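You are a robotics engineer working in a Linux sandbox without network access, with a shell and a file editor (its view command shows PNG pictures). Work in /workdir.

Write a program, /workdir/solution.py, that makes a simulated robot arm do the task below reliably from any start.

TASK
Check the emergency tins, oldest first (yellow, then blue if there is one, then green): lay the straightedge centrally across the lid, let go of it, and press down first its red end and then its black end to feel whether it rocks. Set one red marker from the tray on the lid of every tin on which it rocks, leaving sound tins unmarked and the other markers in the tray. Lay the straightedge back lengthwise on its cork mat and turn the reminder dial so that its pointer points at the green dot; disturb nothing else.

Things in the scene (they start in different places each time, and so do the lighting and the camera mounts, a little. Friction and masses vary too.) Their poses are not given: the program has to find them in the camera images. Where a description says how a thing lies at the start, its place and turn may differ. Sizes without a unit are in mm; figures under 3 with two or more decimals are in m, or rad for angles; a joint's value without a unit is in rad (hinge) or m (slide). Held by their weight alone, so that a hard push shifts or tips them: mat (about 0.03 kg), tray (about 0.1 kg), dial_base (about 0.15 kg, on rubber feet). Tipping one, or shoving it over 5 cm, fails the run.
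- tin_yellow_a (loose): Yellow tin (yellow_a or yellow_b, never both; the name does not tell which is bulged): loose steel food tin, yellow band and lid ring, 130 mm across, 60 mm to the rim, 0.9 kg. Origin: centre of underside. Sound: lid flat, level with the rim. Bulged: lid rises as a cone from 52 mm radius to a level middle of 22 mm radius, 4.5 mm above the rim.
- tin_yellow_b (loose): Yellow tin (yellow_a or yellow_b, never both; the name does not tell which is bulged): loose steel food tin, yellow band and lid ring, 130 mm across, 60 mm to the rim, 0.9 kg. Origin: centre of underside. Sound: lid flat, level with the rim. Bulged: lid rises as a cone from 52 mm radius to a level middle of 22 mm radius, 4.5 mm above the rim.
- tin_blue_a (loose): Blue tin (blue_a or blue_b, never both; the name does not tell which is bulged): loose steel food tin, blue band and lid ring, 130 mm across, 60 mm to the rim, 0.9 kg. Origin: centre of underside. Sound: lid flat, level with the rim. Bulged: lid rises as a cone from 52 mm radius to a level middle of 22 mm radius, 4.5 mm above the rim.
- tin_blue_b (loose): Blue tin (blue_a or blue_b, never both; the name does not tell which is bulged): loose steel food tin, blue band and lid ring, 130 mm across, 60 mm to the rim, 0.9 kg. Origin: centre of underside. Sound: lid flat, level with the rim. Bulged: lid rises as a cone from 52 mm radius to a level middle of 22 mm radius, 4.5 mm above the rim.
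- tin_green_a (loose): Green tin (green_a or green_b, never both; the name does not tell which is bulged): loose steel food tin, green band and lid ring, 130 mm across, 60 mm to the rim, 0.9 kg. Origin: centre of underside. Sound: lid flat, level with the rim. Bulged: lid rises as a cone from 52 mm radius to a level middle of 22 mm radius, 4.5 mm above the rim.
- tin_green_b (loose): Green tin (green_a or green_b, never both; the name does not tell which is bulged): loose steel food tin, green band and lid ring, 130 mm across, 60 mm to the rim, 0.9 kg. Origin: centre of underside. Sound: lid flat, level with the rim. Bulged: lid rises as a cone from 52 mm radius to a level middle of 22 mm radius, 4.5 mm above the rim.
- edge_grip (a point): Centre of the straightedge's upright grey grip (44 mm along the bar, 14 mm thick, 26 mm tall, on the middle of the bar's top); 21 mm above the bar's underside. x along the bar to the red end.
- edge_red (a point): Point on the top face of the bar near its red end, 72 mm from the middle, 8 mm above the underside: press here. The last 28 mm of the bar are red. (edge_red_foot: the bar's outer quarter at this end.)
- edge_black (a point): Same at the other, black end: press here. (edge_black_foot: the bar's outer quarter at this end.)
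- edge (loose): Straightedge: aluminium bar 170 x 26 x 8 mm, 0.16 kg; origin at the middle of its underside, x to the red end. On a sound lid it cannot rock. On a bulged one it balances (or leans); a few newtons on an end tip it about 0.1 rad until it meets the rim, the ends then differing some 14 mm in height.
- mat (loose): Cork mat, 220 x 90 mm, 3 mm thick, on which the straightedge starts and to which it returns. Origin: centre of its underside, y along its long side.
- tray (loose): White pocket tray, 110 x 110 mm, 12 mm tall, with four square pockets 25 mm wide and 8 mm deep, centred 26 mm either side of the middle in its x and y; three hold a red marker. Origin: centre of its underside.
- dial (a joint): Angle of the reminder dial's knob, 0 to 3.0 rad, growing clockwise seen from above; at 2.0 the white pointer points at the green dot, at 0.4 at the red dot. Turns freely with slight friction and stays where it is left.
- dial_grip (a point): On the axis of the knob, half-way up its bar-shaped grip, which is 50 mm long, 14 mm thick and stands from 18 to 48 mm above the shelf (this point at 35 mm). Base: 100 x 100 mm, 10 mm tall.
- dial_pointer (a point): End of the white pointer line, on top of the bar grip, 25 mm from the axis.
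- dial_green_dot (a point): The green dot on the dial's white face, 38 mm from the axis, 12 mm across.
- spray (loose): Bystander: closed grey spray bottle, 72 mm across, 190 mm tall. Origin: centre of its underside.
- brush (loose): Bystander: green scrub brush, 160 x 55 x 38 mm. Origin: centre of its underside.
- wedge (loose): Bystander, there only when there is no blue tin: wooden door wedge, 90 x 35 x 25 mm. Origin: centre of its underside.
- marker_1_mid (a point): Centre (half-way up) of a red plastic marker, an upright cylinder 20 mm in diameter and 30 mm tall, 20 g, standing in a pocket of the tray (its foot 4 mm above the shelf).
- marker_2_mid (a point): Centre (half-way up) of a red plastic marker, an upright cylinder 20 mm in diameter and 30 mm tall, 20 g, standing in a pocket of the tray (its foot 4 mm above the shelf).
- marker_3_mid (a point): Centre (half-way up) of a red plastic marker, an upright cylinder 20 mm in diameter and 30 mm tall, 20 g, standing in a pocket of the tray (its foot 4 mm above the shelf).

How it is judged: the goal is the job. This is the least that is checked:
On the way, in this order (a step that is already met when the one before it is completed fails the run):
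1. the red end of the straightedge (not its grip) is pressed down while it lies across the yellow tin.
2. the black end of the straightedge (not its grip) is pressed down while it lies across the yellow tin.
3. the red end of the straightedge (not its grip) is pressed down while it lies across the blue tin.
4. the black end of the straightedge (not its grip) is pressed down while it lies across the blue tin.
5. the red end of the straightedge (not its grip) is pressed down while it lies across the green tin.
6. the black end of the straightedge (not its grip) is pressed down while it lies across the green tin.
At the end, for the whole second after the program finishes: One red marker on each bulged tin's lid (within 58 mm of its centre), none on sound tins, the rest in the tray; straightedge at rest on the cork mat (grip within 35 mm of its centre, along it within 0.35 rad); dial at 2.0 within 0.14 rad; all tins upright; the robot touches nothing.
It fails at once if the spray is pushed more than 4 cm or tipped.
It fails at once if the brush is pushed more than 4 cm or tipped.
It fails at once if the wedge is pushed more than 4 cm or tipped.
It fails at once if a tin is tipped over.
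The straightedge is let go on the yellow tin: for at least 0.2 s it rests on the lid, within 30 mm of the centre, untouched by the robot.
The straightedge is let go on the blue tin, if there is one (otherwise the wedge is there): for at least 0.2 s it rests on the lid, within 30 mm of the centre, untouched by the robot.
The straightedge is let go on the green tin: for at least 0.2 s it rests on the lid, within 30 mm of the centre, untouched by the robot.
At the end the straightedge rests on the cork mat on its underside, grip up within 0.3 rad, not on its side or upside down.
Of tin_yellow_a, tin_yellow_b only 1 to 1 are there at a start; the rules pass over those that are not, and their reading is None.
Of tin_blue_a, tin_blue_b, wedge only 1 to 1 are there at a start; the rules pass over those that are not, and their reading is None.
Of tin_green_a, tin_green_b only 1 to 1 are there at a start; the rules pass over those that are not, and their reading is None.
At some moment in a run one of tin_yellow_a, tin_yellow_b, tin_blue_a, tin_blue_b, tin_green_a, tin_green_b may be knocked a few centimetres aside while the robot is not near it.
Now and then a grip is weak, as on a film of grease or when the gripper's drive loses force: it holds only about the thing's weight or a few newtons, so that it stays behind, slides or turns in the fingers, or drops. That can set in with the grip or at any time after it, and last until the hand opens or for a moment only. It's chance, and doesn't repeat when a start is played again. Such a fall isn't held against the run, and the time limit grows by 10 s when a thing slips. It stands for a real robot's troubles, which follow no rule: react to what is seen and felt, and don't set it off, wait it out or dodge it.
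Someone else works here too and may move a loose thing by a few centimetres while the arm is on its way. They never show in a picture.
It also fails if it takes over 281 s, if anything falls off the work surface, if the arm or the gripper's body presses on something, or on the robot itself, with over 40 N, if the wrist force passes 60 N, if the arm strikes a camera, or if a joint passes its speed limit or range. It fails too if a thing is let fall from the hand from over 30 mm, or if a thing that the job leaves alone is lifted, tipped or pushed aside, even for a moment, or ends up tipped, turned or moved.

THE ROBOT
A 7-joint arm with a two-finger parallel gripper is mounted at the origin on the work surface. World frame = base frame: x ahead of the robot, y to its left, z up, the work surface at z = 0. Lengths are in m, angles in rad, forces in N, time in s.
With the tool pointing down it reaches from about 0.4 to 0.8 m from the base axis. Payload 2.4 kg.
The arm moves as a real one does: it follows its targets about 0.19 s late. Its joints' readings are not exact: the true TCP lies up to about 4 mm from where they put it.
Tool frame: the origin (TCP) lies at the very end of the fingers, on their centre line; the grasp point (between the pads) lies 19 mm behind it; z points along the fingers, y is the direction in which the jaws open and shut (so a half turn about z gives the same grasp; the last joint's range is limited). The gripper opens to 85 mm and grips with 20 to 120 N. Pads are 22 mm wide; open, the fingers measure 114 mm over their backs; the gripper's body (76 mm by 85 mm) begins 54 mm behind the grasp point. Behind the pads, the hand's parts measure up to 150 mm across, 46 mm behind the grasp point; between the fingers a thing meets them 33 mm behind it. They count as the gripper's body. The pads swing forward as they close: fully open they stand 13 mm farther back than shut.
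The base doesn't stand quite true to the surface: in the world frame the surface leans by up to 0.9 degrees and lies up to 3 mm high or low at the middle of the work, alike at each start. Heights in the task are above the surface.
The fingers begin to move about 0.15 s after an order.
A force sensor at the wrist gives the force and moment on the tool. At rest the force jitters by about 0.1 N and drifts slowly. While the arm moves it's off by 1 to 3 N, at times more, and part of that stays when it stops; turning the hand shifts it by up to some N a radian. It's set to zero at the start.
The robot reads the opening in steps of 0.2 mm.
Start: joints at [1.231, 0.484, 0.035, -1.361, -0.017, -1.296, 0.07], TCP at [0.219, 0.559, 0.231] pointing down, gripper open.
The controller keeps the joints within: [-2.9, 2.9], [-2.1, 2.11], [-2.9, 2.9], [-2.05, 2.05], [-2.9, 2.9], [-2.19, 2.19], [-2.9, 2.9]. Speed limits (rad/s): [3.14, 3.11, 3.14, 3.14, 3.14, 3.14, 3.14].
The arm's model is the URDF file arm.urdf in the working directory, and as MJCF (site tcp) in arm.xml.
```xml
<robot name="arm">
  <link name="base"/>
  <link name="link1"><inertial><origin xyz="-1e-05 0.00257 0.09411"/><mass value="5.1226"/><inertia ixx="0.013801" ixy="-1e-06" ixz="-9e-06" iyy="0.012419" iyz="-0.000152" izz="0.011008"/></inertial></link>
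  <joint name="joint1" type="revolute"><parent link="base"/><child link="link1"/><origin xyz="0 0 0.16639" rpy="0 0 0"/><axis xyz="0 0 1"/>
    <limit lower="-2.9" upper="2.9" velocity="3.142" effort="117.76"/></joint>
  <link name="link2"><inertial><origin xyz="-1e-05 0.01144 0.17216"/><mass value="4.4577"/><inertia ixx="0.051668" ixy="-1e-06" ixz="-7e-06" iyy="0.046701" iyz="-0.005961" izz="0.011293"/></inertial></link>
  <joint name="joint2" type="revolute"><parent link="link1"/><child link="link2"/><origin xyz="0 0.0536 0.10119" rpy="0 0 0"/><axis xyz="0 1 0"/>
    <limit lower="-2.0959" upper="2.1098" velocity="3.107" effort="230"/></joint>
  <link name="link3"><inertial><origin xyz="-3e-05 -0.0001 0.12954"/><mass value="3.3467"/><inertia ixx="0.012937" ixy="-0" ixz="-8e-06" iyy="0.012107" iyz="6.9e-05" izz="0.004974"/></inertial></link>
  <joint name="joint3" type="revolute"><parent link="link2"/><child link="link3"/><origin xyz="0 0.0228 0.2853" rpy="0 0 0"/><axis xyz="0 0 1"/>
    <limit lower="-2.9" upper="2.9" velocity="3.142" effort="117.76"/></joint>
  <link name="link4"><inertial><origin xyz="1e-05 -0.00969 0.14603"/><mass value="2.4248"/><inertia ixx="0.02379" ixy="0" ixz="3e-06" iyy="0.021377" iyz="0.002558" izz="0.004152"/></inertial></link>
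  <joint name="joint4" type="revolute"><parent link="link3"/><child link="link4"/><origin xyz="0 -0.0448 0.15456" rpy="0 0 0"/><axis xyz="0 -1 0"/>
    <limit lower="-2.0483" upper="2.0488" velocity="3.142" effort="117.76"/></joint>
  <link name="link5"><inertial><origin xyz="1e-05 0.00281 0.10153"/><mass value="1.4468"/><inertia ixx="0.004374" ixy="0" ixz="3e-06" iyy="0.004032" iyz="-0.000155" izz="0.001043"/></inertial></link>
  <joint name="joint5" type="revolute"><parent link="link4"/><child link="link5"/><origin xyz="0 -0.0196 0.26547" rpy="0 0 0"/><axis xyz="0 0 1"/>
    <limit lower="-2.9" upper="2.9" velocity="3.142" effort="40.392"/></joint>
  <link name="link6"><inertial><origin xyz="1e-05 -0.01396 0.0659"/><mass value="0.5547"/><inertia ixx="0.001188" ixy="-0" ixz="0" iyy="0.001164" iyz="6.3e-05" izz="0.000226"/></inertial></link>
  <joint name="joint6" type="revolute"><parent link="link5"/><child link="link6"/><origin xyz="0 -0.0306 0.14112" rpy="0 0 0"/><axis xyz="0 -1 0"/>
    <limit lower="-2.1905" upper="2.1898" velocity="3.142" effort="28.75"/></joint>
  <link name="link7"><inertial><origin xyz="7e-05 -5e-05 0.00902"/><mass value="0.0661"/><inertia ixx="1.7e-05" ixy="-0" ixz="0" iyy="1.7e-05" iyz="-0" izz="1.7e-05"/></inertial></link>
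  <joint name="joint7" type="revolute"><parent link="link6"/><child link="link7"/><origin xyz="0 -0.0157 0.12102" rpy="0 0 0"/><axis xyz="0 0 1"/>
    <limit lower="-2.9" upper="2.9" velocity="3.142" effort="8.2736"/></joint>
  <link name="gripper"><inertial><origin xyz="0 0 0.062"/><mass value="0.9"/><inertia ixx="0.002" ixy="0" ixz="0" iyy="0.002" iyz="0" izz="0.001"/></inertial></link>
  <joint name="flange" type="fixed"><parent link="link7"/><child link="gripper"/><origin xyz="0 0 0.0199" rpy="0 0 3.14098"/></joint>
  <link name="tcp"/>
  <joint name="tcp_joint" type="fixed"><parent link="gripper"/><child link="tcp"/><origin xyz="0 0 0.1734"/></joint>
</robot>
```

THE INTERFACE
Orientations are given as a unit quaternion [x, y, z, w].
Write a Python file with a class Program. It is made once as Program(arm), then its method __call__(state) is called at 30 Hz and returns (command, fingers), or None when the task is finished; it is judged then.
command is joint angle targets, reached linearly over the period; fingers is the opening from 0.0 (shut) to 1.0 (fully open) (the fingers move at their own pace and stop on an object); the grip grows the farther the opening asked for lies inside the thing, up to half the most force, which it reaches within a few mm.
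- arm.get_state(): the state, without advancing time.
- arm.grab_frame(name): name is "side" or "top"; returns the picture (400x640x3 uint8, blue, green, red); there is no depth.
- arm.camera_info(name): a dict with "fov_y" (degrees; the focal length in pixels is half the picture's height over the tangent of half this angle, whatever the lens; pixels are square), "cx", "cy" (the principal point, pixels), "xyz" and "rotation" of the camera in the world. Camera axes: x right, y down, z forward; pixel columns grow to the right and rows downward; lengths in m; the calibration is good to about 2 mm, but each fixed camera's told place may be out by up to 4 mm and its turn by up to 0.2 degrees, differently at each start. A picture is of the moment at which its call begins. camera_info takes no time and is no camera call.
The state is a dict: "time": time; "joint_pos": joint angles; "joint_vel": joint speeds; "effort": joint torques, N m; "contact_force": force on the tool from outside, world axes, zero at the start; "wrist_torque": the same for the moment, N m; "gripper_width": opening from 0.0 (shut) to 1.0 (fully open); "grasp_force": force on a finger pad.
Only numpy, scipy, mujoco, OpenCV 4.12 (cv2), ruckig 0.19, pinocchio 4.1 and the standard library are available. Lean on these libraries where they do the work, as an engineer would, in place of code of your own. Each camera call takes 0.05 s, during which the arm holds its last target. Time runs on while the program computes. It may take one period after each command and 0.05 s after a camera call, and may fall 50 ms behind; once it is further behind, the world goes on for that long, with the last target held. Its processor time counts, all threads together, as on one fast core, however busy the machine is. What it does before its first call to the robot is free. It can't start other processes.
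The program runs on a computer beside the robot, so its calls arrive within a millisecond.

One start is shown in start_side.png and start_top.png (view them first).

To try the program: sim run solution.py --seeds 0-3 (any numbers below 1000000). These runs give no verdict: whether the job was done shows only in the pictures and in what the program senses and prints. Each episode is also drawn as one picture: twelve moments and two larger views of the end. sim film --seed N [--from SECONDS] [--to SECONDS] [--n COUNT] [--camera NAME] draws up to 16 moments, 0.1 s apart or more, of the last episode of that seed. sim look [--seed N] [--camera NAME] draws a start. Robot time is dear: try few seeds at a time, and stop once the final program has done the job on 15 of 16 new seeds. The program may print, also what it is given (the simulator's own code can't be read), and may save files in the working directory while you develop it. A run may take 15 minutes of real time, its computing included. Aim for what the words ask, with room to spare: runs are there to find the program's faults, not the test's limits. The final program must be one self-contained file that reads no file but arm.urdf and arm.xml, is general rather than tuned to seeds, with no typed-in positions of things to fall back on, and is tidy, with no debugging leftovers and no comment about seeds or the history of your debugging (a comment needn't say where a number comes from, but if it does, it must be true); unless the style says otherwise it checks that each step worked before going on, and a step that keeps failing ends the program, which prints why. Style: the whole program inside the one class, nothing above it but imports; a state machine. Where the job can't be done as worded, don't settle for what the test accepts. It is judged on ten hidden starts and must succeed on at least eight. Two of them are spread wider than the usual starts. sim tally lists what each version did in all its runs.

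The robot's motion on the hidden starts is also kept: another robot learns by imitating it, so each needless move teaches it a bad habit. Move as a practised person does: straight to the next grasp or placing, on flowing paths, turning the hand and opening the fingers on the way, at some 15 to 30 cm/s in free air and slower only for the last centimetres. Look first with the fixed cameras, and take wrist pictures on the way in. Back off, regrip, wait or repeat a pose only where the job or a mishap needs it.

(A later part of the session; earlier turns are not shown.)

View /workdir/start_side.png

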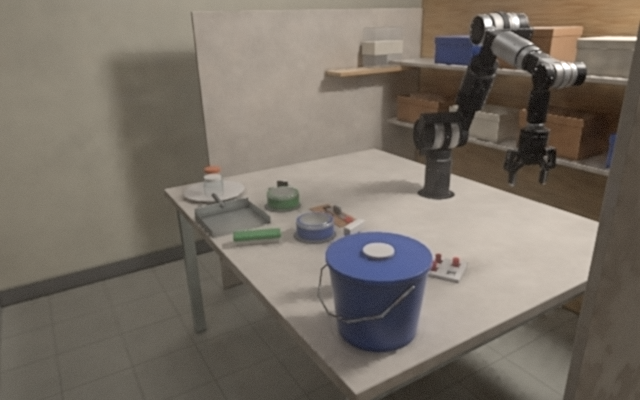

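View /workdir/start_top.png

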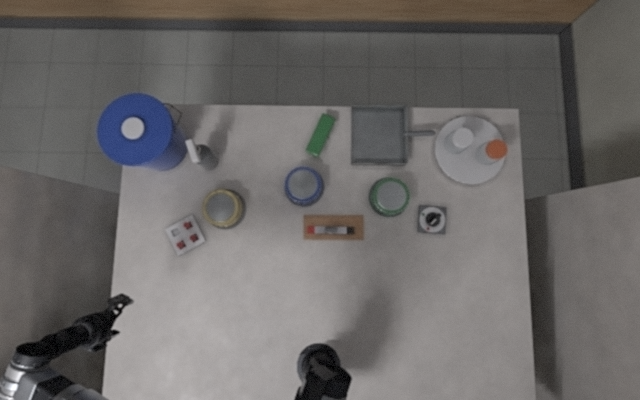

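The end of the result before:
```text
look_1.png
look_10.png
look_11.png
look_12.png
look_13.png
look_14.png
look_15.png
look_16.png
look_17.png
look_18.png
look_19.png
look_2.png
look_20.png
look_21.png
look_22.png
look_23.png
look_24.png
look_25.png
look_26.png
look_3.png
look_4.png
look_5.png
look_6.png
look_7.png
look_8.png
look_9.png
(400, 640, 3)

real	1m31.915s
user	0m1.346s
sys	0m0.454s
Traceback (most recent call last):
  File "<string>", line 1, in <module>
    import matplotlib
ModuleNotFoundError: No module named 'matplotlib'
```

```bash
cd /workdir; python -c "
import cv2,numpy as np
ims=[cv2.imread('pics/look_%d.png'%i)[80:320,80:560] for i in range(3,27)]
for k in range(2):
  cv2.imwrite('m%d.png'%k,np.vstack([np.hstack(ims[k*12+r*3:k*12+r*3+3]) for r in range(4)]))
"
```

View /workdir/m0.png

View /workdir/m1.png

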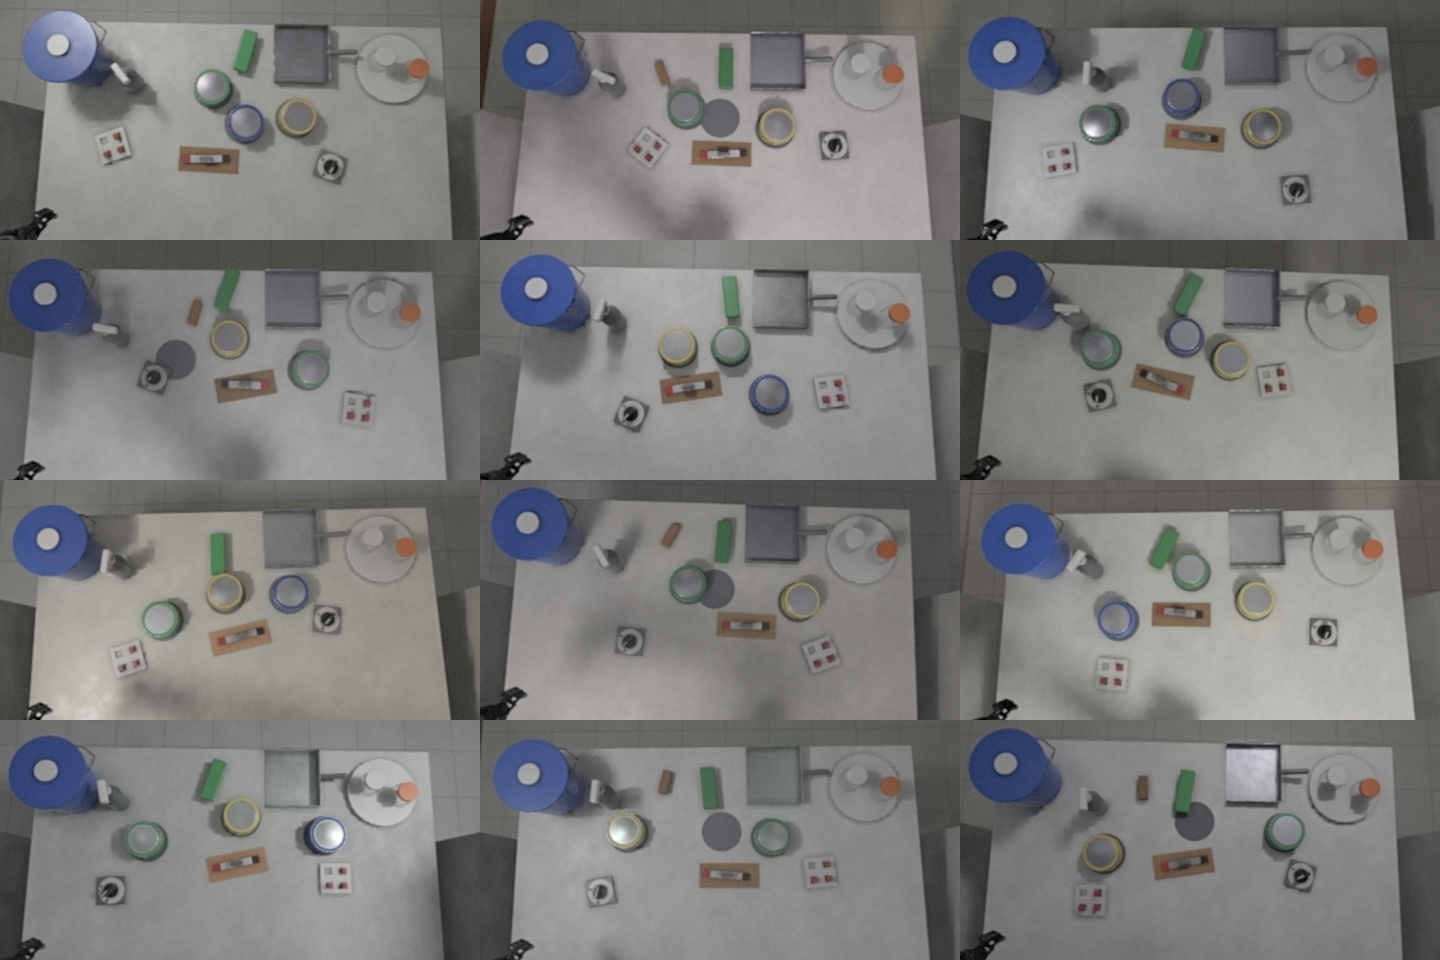

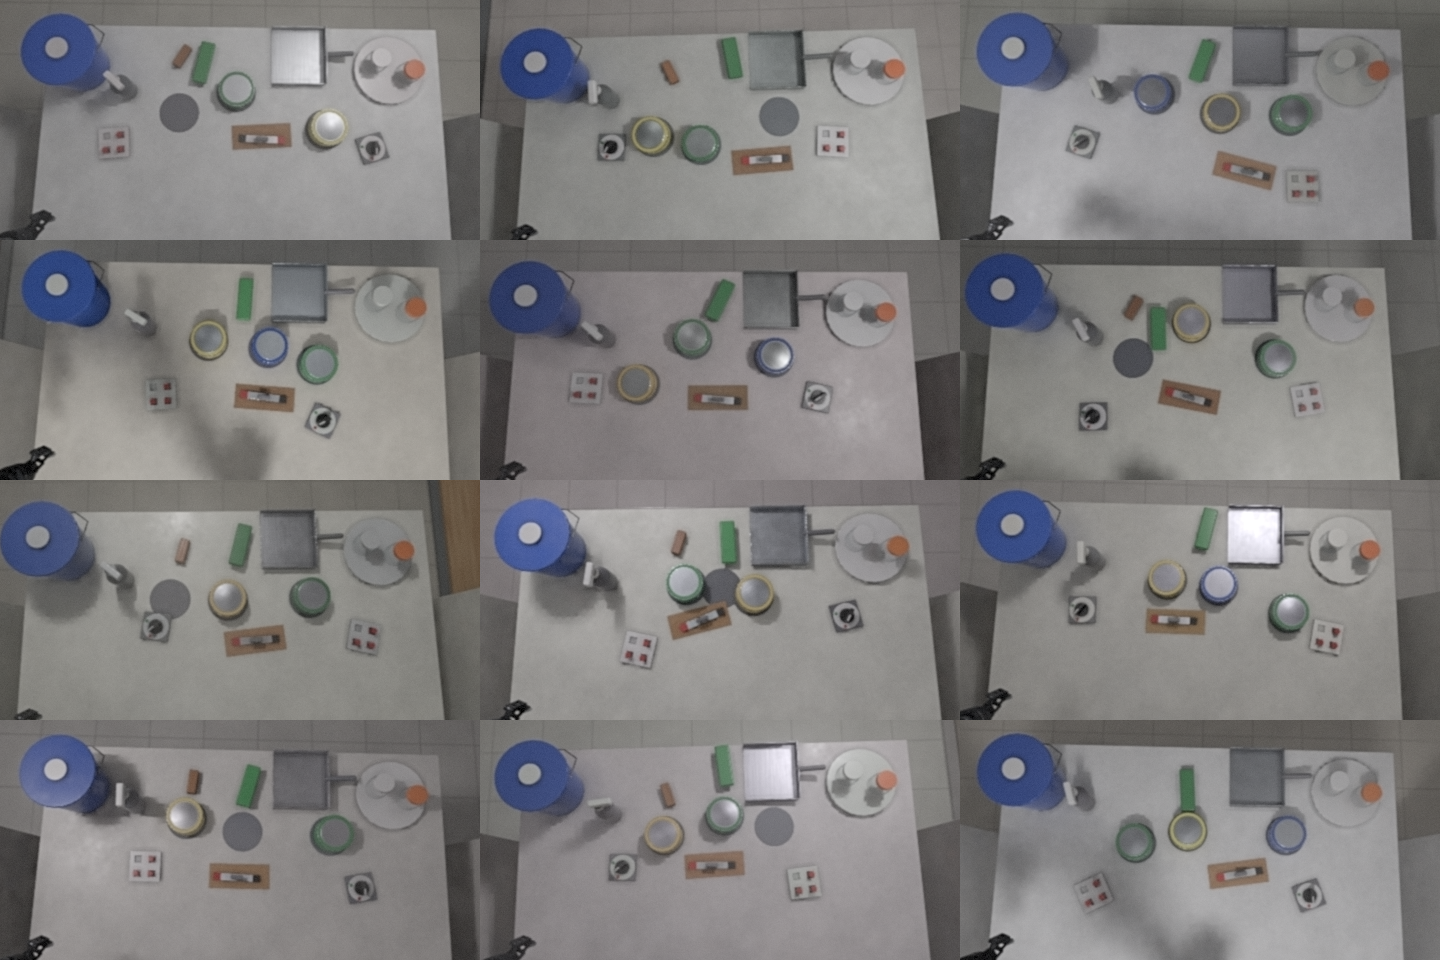

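```bash
cd /workdir; rm data/*; cat > grab.py <<'E'
import numpy as np, cv2, pickle, time, os
class Program:
    def __init__(s, arm):
        s.arm=arm
    def __call__(s, st):
        a=s.arm
        d={'info':{n:a.camera_info(n) for n in('top','side')},'st':st}
        d['top']=[a.grab_frame('top') for _ in range(4)]
        d['side']=[a.grab_frame('side') for _ in range(2)]
        n='data/g%d.pkl'%(abs(d['info']['top']['xyz'][0])*1e8)
        pickle.dump(d,open(n,'wb')); print(n)
        return None
E
sim run grab.py --seeds 0-31 > g.log; python - <<'E'
import re,os,pickle,cv2,numpy as np
t=open('g.log').read()
for s,n in re.findall(r'seed (\d+):.*?(data/g\d+.pkl)',t,re.S): os.rename(n,'data/s%s.pkl'%s)
d=pickle.load(open('data/s0.pkl','rb'))
a=np.array(d['top'],float);print(a.std(0).mean())
im=a.mean(0).astype(np.uint8)
cv2.imwrite('z.png',cv2.resize(im[130:270,150:460],None,fx=5,fy=5,interpolation=cv2.INTER_CUBIC))
cv2.imwrite('z2.png',cv2.resize(im,None,fx=2.4,fy=2.4,interpolation=cv2.INTER_CUBIC))
for s in range(8):
  d=pickle.load(open('data/s%d.pkl'%s,'rb'));print(d['info']['top'])
E
```

View /workdir/z.png

View /workdir/z2.png

```text
1.3821615991571155
{'fov_y': 62.68913630766392, 'cx': 315.0710219094045, 'cy': 200.70487730192954, 'xyz': array([0.43107366, 0.00894706, 1.19028368]), 'rotation': array([-0.70357933,  0.70736773, -0.05056455,  0.04527975])}
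{'fov_y': 62.68913630766392, 'cx': 315.0710219094045, 'cy': 200.70487730192954, 'xyz': array([0.41628013, 0.01887862, 1.21303846]), 'rotation': array([-0.69823489,  0.71222319, -0.0524568 ,  0.0495425 ])}
{'fov_y': 62.68913630766392, 'cx': 315.0710219094045, 'cy': 200.70487730192954, 'xyz': array([0.4259876 , 0.03680535, 1.21592138]), 'rotation': array([ 0.71141814, -0.69916972,  0.06006279, -0.03792627])}
{'fov_y': 62.68913630766392, 'cx': 315.0710219094045, 'cy': 200.70487730192954, 'xyz': array([0.43926377, 0.01988914, 1.21719891]), 'rotation': array([ 0.7140939 , -0.69790532,  0.0369086 , -0.04044531])}
{'fov_y': 62.68913630766392, 'cx': 315.0710219094045, 'cy': 200.70487730192954, 'xyz': array([0.41697123, 0.00608764, 1.21735869]), 'rotation': array([ 0.7095814 , -0.70079324,  0.04834868, -0.05518579])}
{'fov_y': 62.68913630766392, 'cx': 315.0710219094045, 'cy': 200.70487730192954, 'xyz': array([0.42510307, 0.03133063, 1.2042307 ]), 'rotation': array([-0.70090186,  0.71016082, -0.05434502,  0.03814185])}
{'fov_y': 62.68913630766392, 'cx': 315.0710219094045, 'cy': 200.70487730192954, 'xyz': array([0.4531635 , 0.00483808, 1.20504669]), 'rotation': array([ 0.71020585, -0.70149011,  0.04410298, -0.03967624])}
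{'fov_y': 62.68913630766392, 'cx': 315.0710219094045, 'cy': 200.70487730192954, 'xyz': array([0.41340592, 0.01042586, 1.19660845]), 'rotation': array([ 0.71501213, -0.6952553 ,  0.04827997, -0.05519763])}
```

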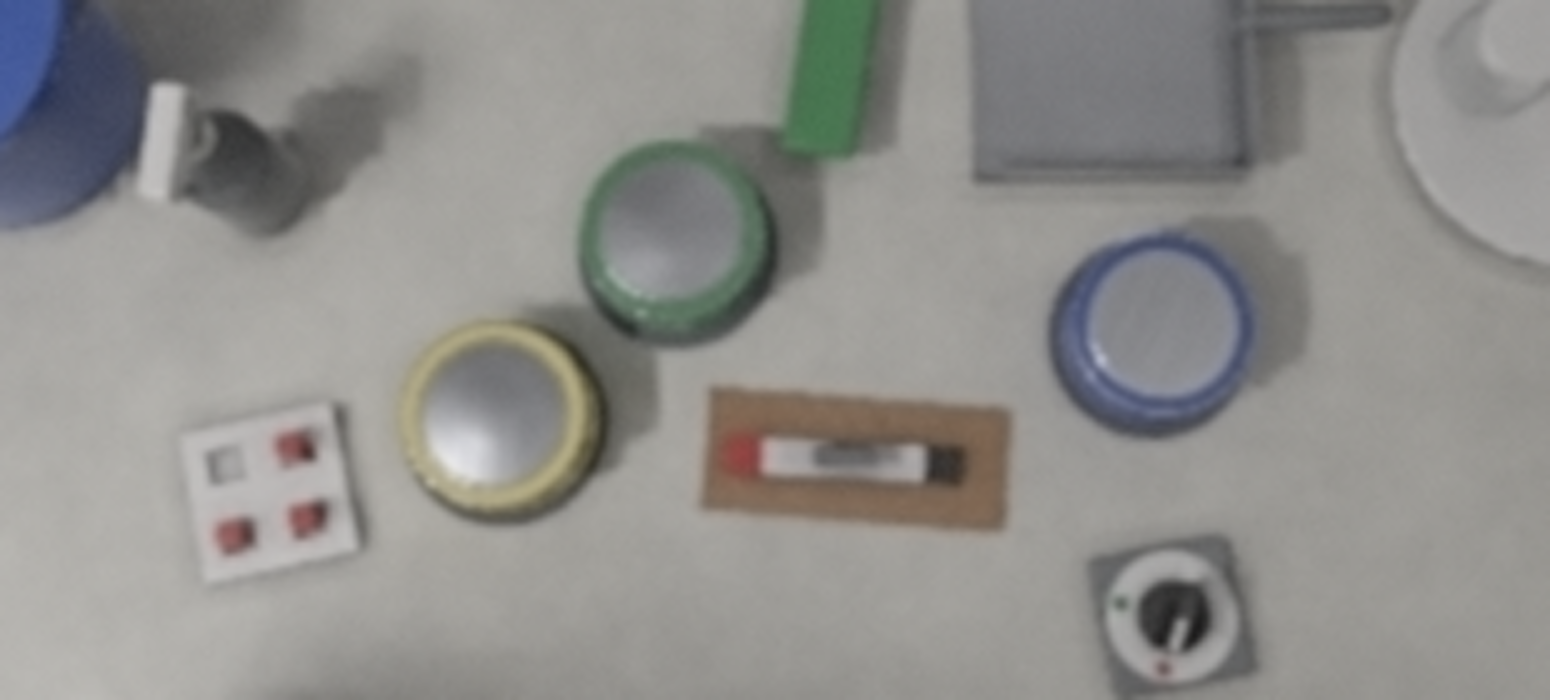

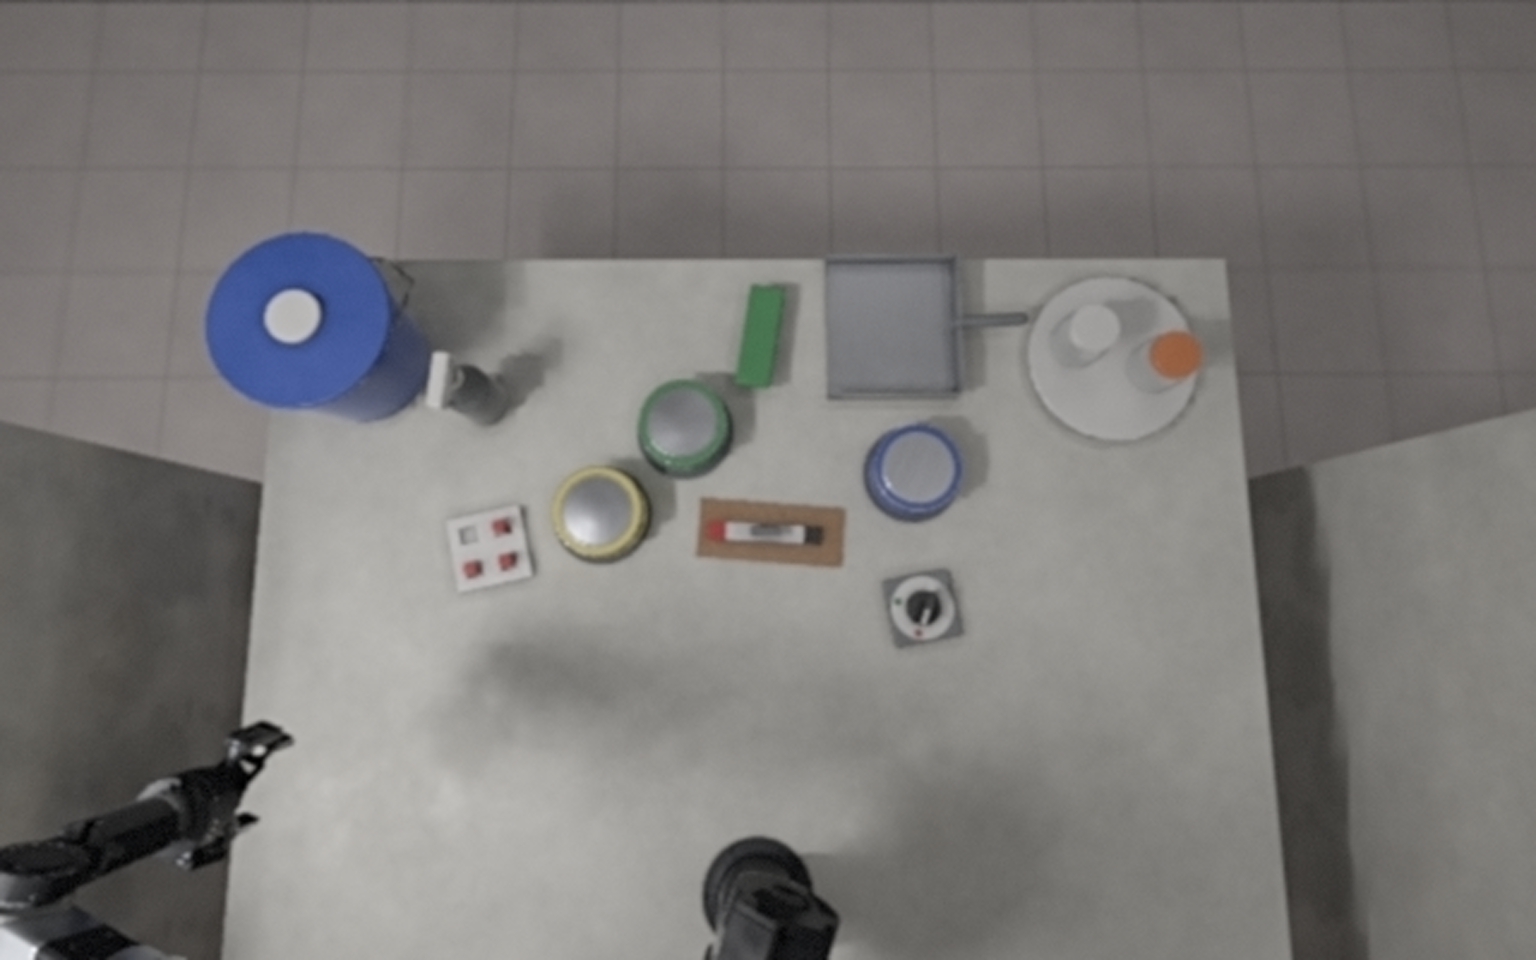

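```bash
cd /workdir; cat > u.py <<'E'
import pickle,cv2,numpy as np
from scipy.spatial.transform import Rotation as R
def load(s): 
    d=pickle.load(open('data/s%d.pkl'%s,'rb'))
    for n in('top','side'): d[n+'m']=np.mean(d[n],0).astype(np.float32)
    return d
def proj(i,P):
    c=(P-i['xyz'])@R.from_quat(i['rotation']).as_matrix(); f=200/np.tan(np.radians(i['fov_y'])/2)
    return c[...,:2]/c[...,2:]*f+[i['cx'],i['cy']]
def rect(im,i,c,hx,hy,z,res):
    x=c[0]-np.arange(-hx,hx,res);y=c[1]-np.arange(-hy,hy,res)
    X,Y=np.meshgrid(x,y,indexing='ij');uv=proj(i,np.stack([X,Y,X*0+z],-1)).astype(np.float32)
    return cv2.remap(im,uv[...,0],uv[...,1],cv2.INTER_CUBIC)
E
python - <<'E'
from u import *
D=[load(s) for s in range(32)]
rs=[rect(d['topm'],d['info']['top'],(.45,0),.55,.8,0,.001) for d in D]
m=np.mean(rs,0);mn=m.copy()
for k in range(0,1600,100): mn[:,k]=(0,0,255)
for k in range(0,1100,100): mn[k]=(0,0,255)
cv2.imwrite('z.png',mn*1.3)
# table edges
def edge(p):
    g=np.abs(np.gradient(cv2.GaussianBlur(p.astype(np.float32)[None],(0,0),2)[0]));return np.argmax(g)
o=[]
for r in rs:
    g=r.mean(2)
    o.append([edge(g[40:130,a:a+40].mean(1))+40 for a in(400,560,1130,1480)]+[edge(g[a:a+40,50:160].mean(0))+50 for a in(400,600)]+[edge(g[a:a+40,1470:1590].mean(0))+1470 for a in(130,350,600,1000)])
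o=np.array(o);print(np.median(o,0),o.std(0));print(o[:10])
cv2.imwrite('z2.png',np.vstack([np.hstack([r[150:450,230:530] for r in rs[k*6:k*6+6]]) for k in range(4)])*1.3)
cv2.imwrite('z3.png',np.vstack([cv2.resize(D[k]['sidem'][165:285,220:490],None,fx=5,fy=5,interpolation=cv2.INTER_CUBIC) for k in(0,1)]))
E
```

View /workdir/z.png

View /workdir/z2.png

View /workdir/z3.png

```text
[  54.    54.    53.    52.    54.    53.5 1548.5 1549.5 1551.  1554.5] [3.61731405 3.64809454 3.47704526 3.69754986 4.93710441 1.2732218
 4.01899785 3.89197391 3.76455509 3.83433807]
[[  50   48   50   50   53   53 1548 1549 1551 1553]
 [  57   57   56   56   52   57 1539 1541 1543 1546]
 [  47   47   45   45   53   53 1550 1552 1553 1555]
 [  53   51   50   50   55   54 1553 1555 1557 1559]
 [  56   57   57   59   57   55 1549 1551 1551 1553]
 [  54   54   55   55   54   53 1549 1550 1551 1552]
 [  56   55   52   50   57   56 1552 1555 1556 1559]
 [  56   54   51   50   57   55 1550 1551 1554 1557]
 [  52   52   52   52   54   54 1552 1553 1555 1557]
 [  48   47   48   48   53   53 1548 1549 1551 1553]]
[ WARN:0@13.814] global loadsave.cpp:1063 imwrite_ Unsupported depth image for selected encoder is fallbacked to CV_8U.
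```

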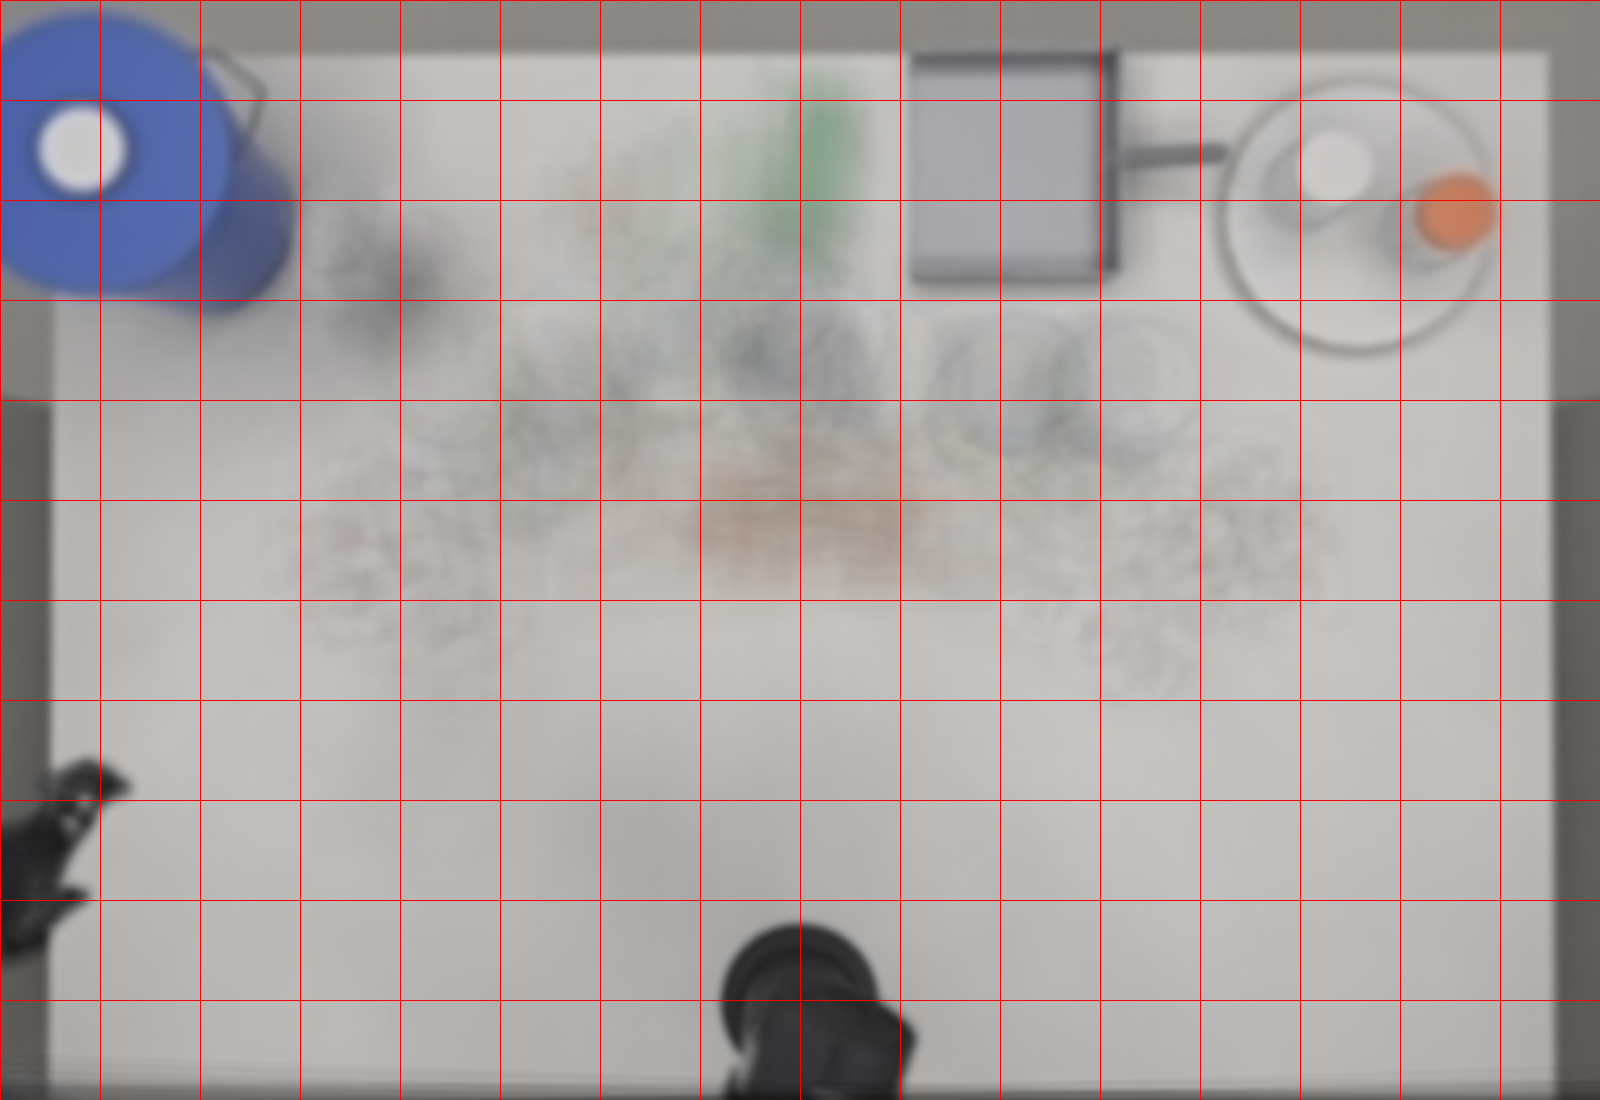

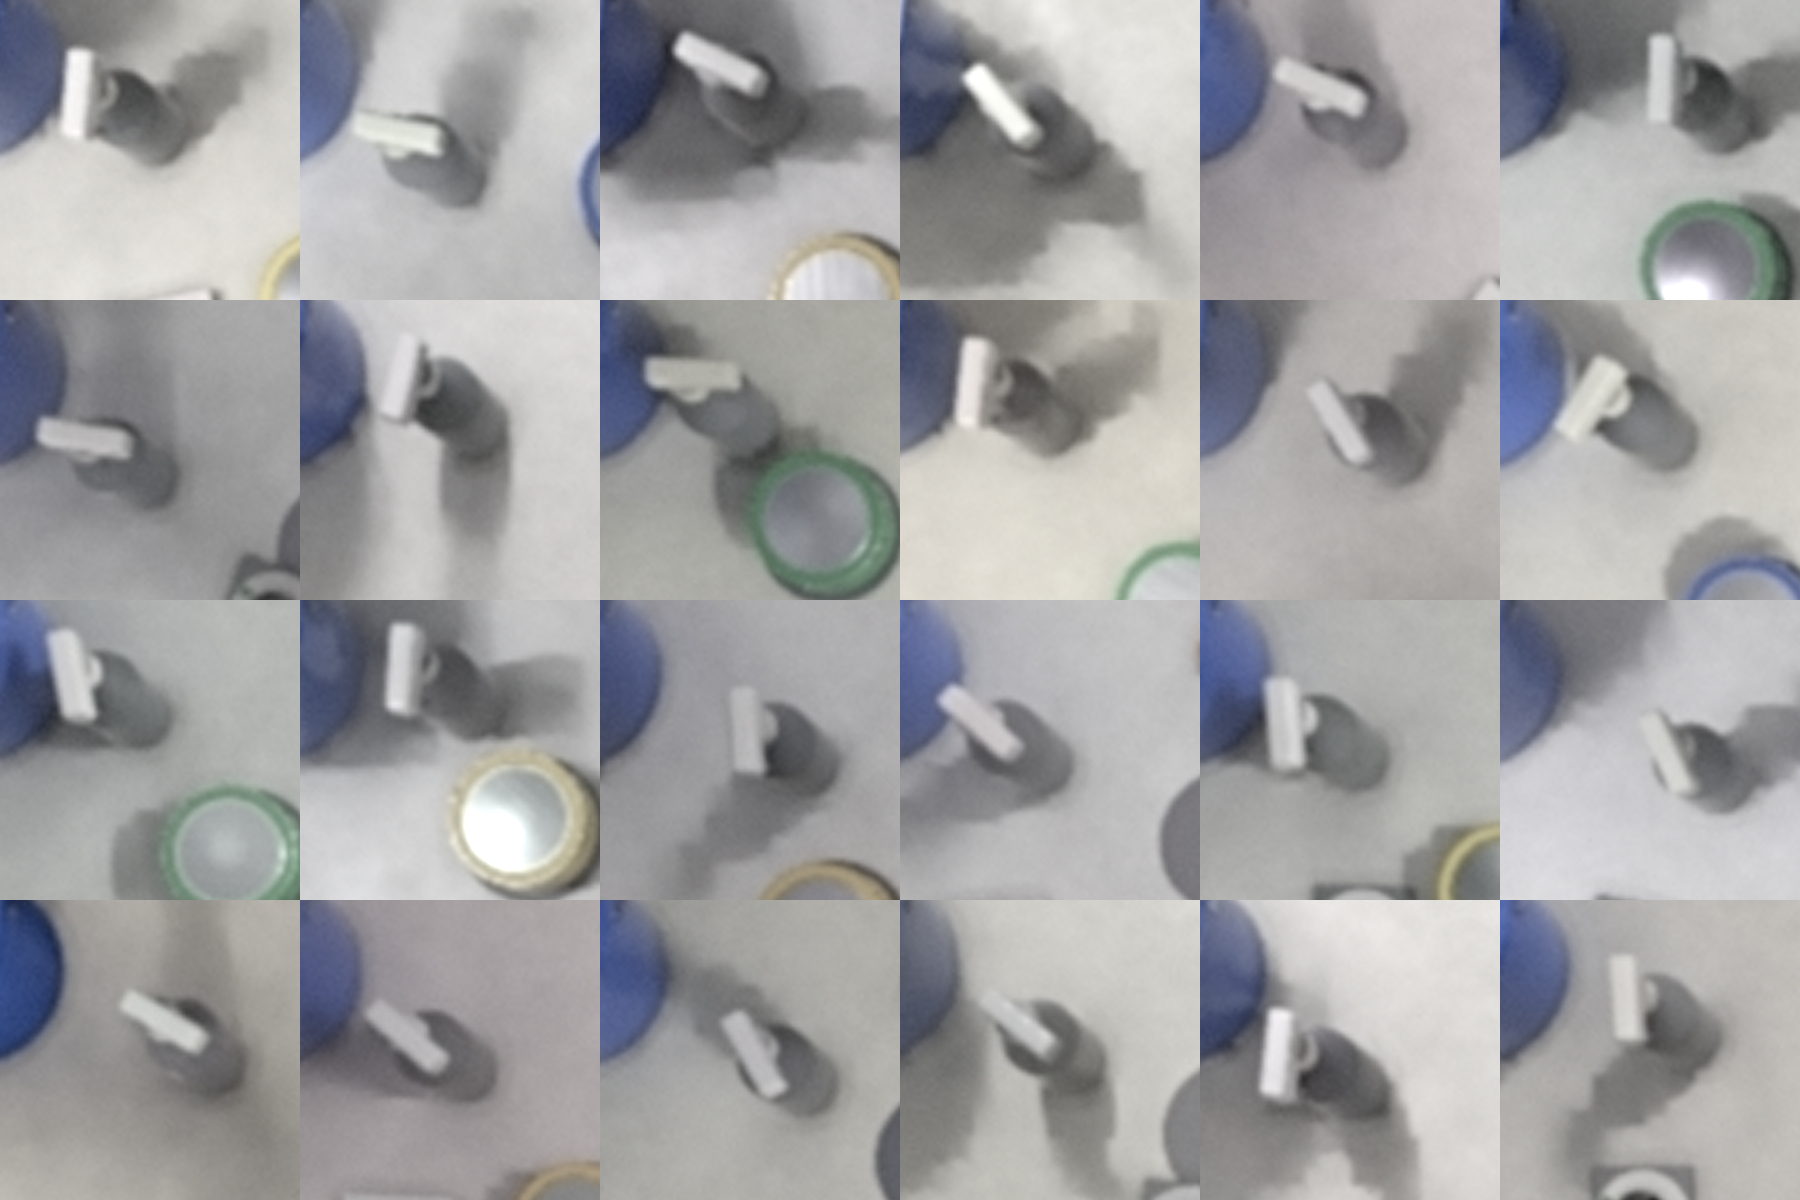

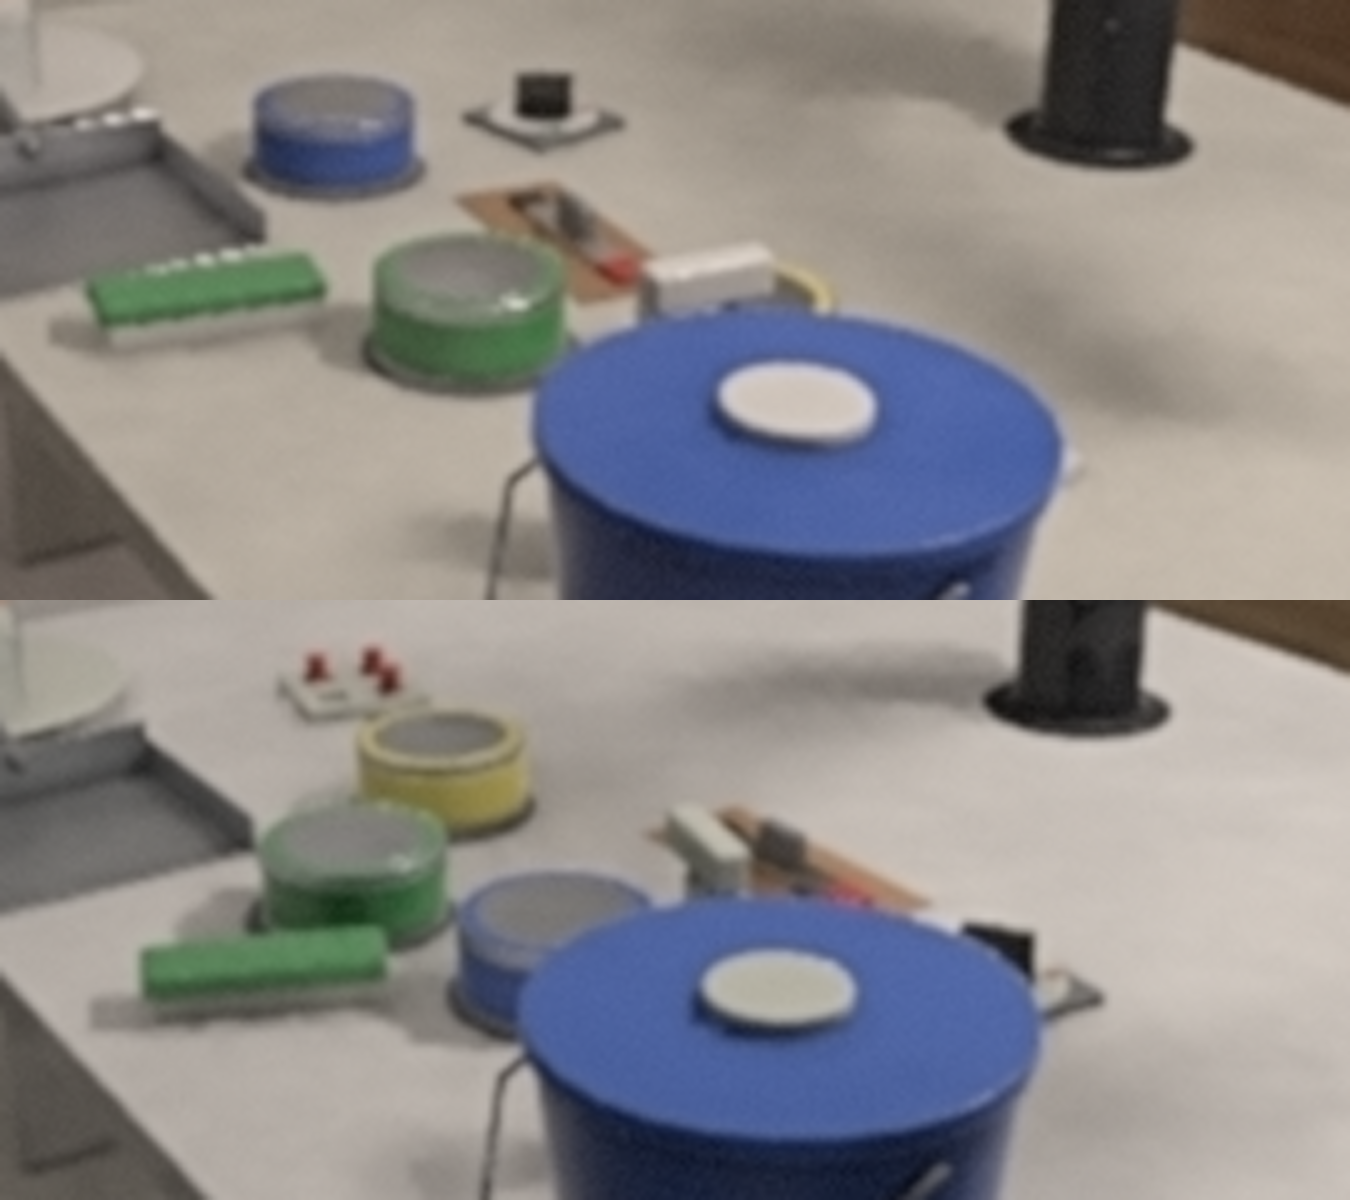

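```bash
cd /workdir; python - <<'E' 2>&1 | grep -v WARN
from u import *
D=[load(s) for s in range(32)]
H=np.zeros((2,500,900))
for d in D:
  for k,n in enumerate(('top','side')):
    r=rect(d[n+'m'],d['info'][n],(.55,0),.2,.45,0,.003)
    w=np.median(r.reshape(-1,3),0)
    if k==0: print(w.round(),end='')
    h=cv2.cvtColor((r/w).astype(np.float32),cv2.COLOR_BGR2HSV).reshape(-1,3)
    H[k]+=np.histogram2d(h[:,1],(h[:,0]+60)%360,(100,180),((0,1),(0,360)))[0].repeat(5,0).repeat(5,1)
im=cv2.applyColorMap(np.clip(np.log1p(np.vstack(H))*40,0,255).astype(np.uint8),cv2.COLORMAP_JET)
for a in range(0,360,20): cv2.line(im,(int(a*2.5),0),(int(a*2.5),1000),(255,255,255));cv2.putText(im,str(a-60),(int(a*2.5),490),0,.4,(255,255,255))
for a in range(0,1000,50): im[a]=200
cv2.imwrite('z.png',im)
d=D[0]
def un(u,v,z):
    i=d['info']['top'];f=200/np.tan(np.radians(i['fov_y'])/2)
    r=R.from_quat(i['rotation']).apply([(u-i['cx'])/f,(v-i['cy'])/f,1]);return (i['xyz']+r*(z-i['xyz'][2])/r[2])
T=[]
for u,v,z in[(495,412,.06),(675,228,.06),(1163,320,.06),(1172,615,.01),(843,458,.011),(272,492,.034),(828,1200,0.01),(165,140,.19)]:
    c=un(150+u/5-.4,130+v/5-.4,z);print(c)
    t=rect(d['topm'],d['info']['top'],c,.1,.1,z,.0005)*1.3
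    t[::40,::2]=(0,0,255);t[::2,::40]=(0,0,255);T.append(t)
cv2.imwrite('z2.png',np.vstack([np.hstack(T[:4]),np.hstack(T[4:])]))
E
```

View /workdir/z.png

View /workdir/z2.png

```text
[149. 153. 155.][144. 146. 146.][133. 133. 134.][141. 145. 147.][147. 148. 153.][138. 140. 139.][132. 132. 134.][148. 149. 151.][133. 138. 139.][145. 152. 155.][121. 124. 126.][159. 165. 166.][142. 144. 143.][140. 140. 140.][130. 129. 130.][151. 151. 152.][141. 144. 144.][148. 146. 147.][129. 133. 134.][130. 129. 135.][136. 140. 141.][136. 141. 142.][149. 152. 154.][139. 142. 145.][133. 135. 139.][144. 143. 148.][145. 146. 147.][131. 132. 133.][134. 139. 139.][148. 150. 150.][141. 140. 143.][149. 151. 151.][0.54708051 0.22977993 0.06      ]
[0.67616989 0.10642291 0.06      ]
[ 0.60920037 -0.23437419  0.06      ]
[ 0.40467702 -0.24442426  0.01      ]
[ 0.51760472 -0.01117211  0.011     ]
[0.49419484 0.38978413 0.034     ]
[0.01431687 0.00257602 0.01      ]
[0.70539749 0.41377047 0.19      ]
```

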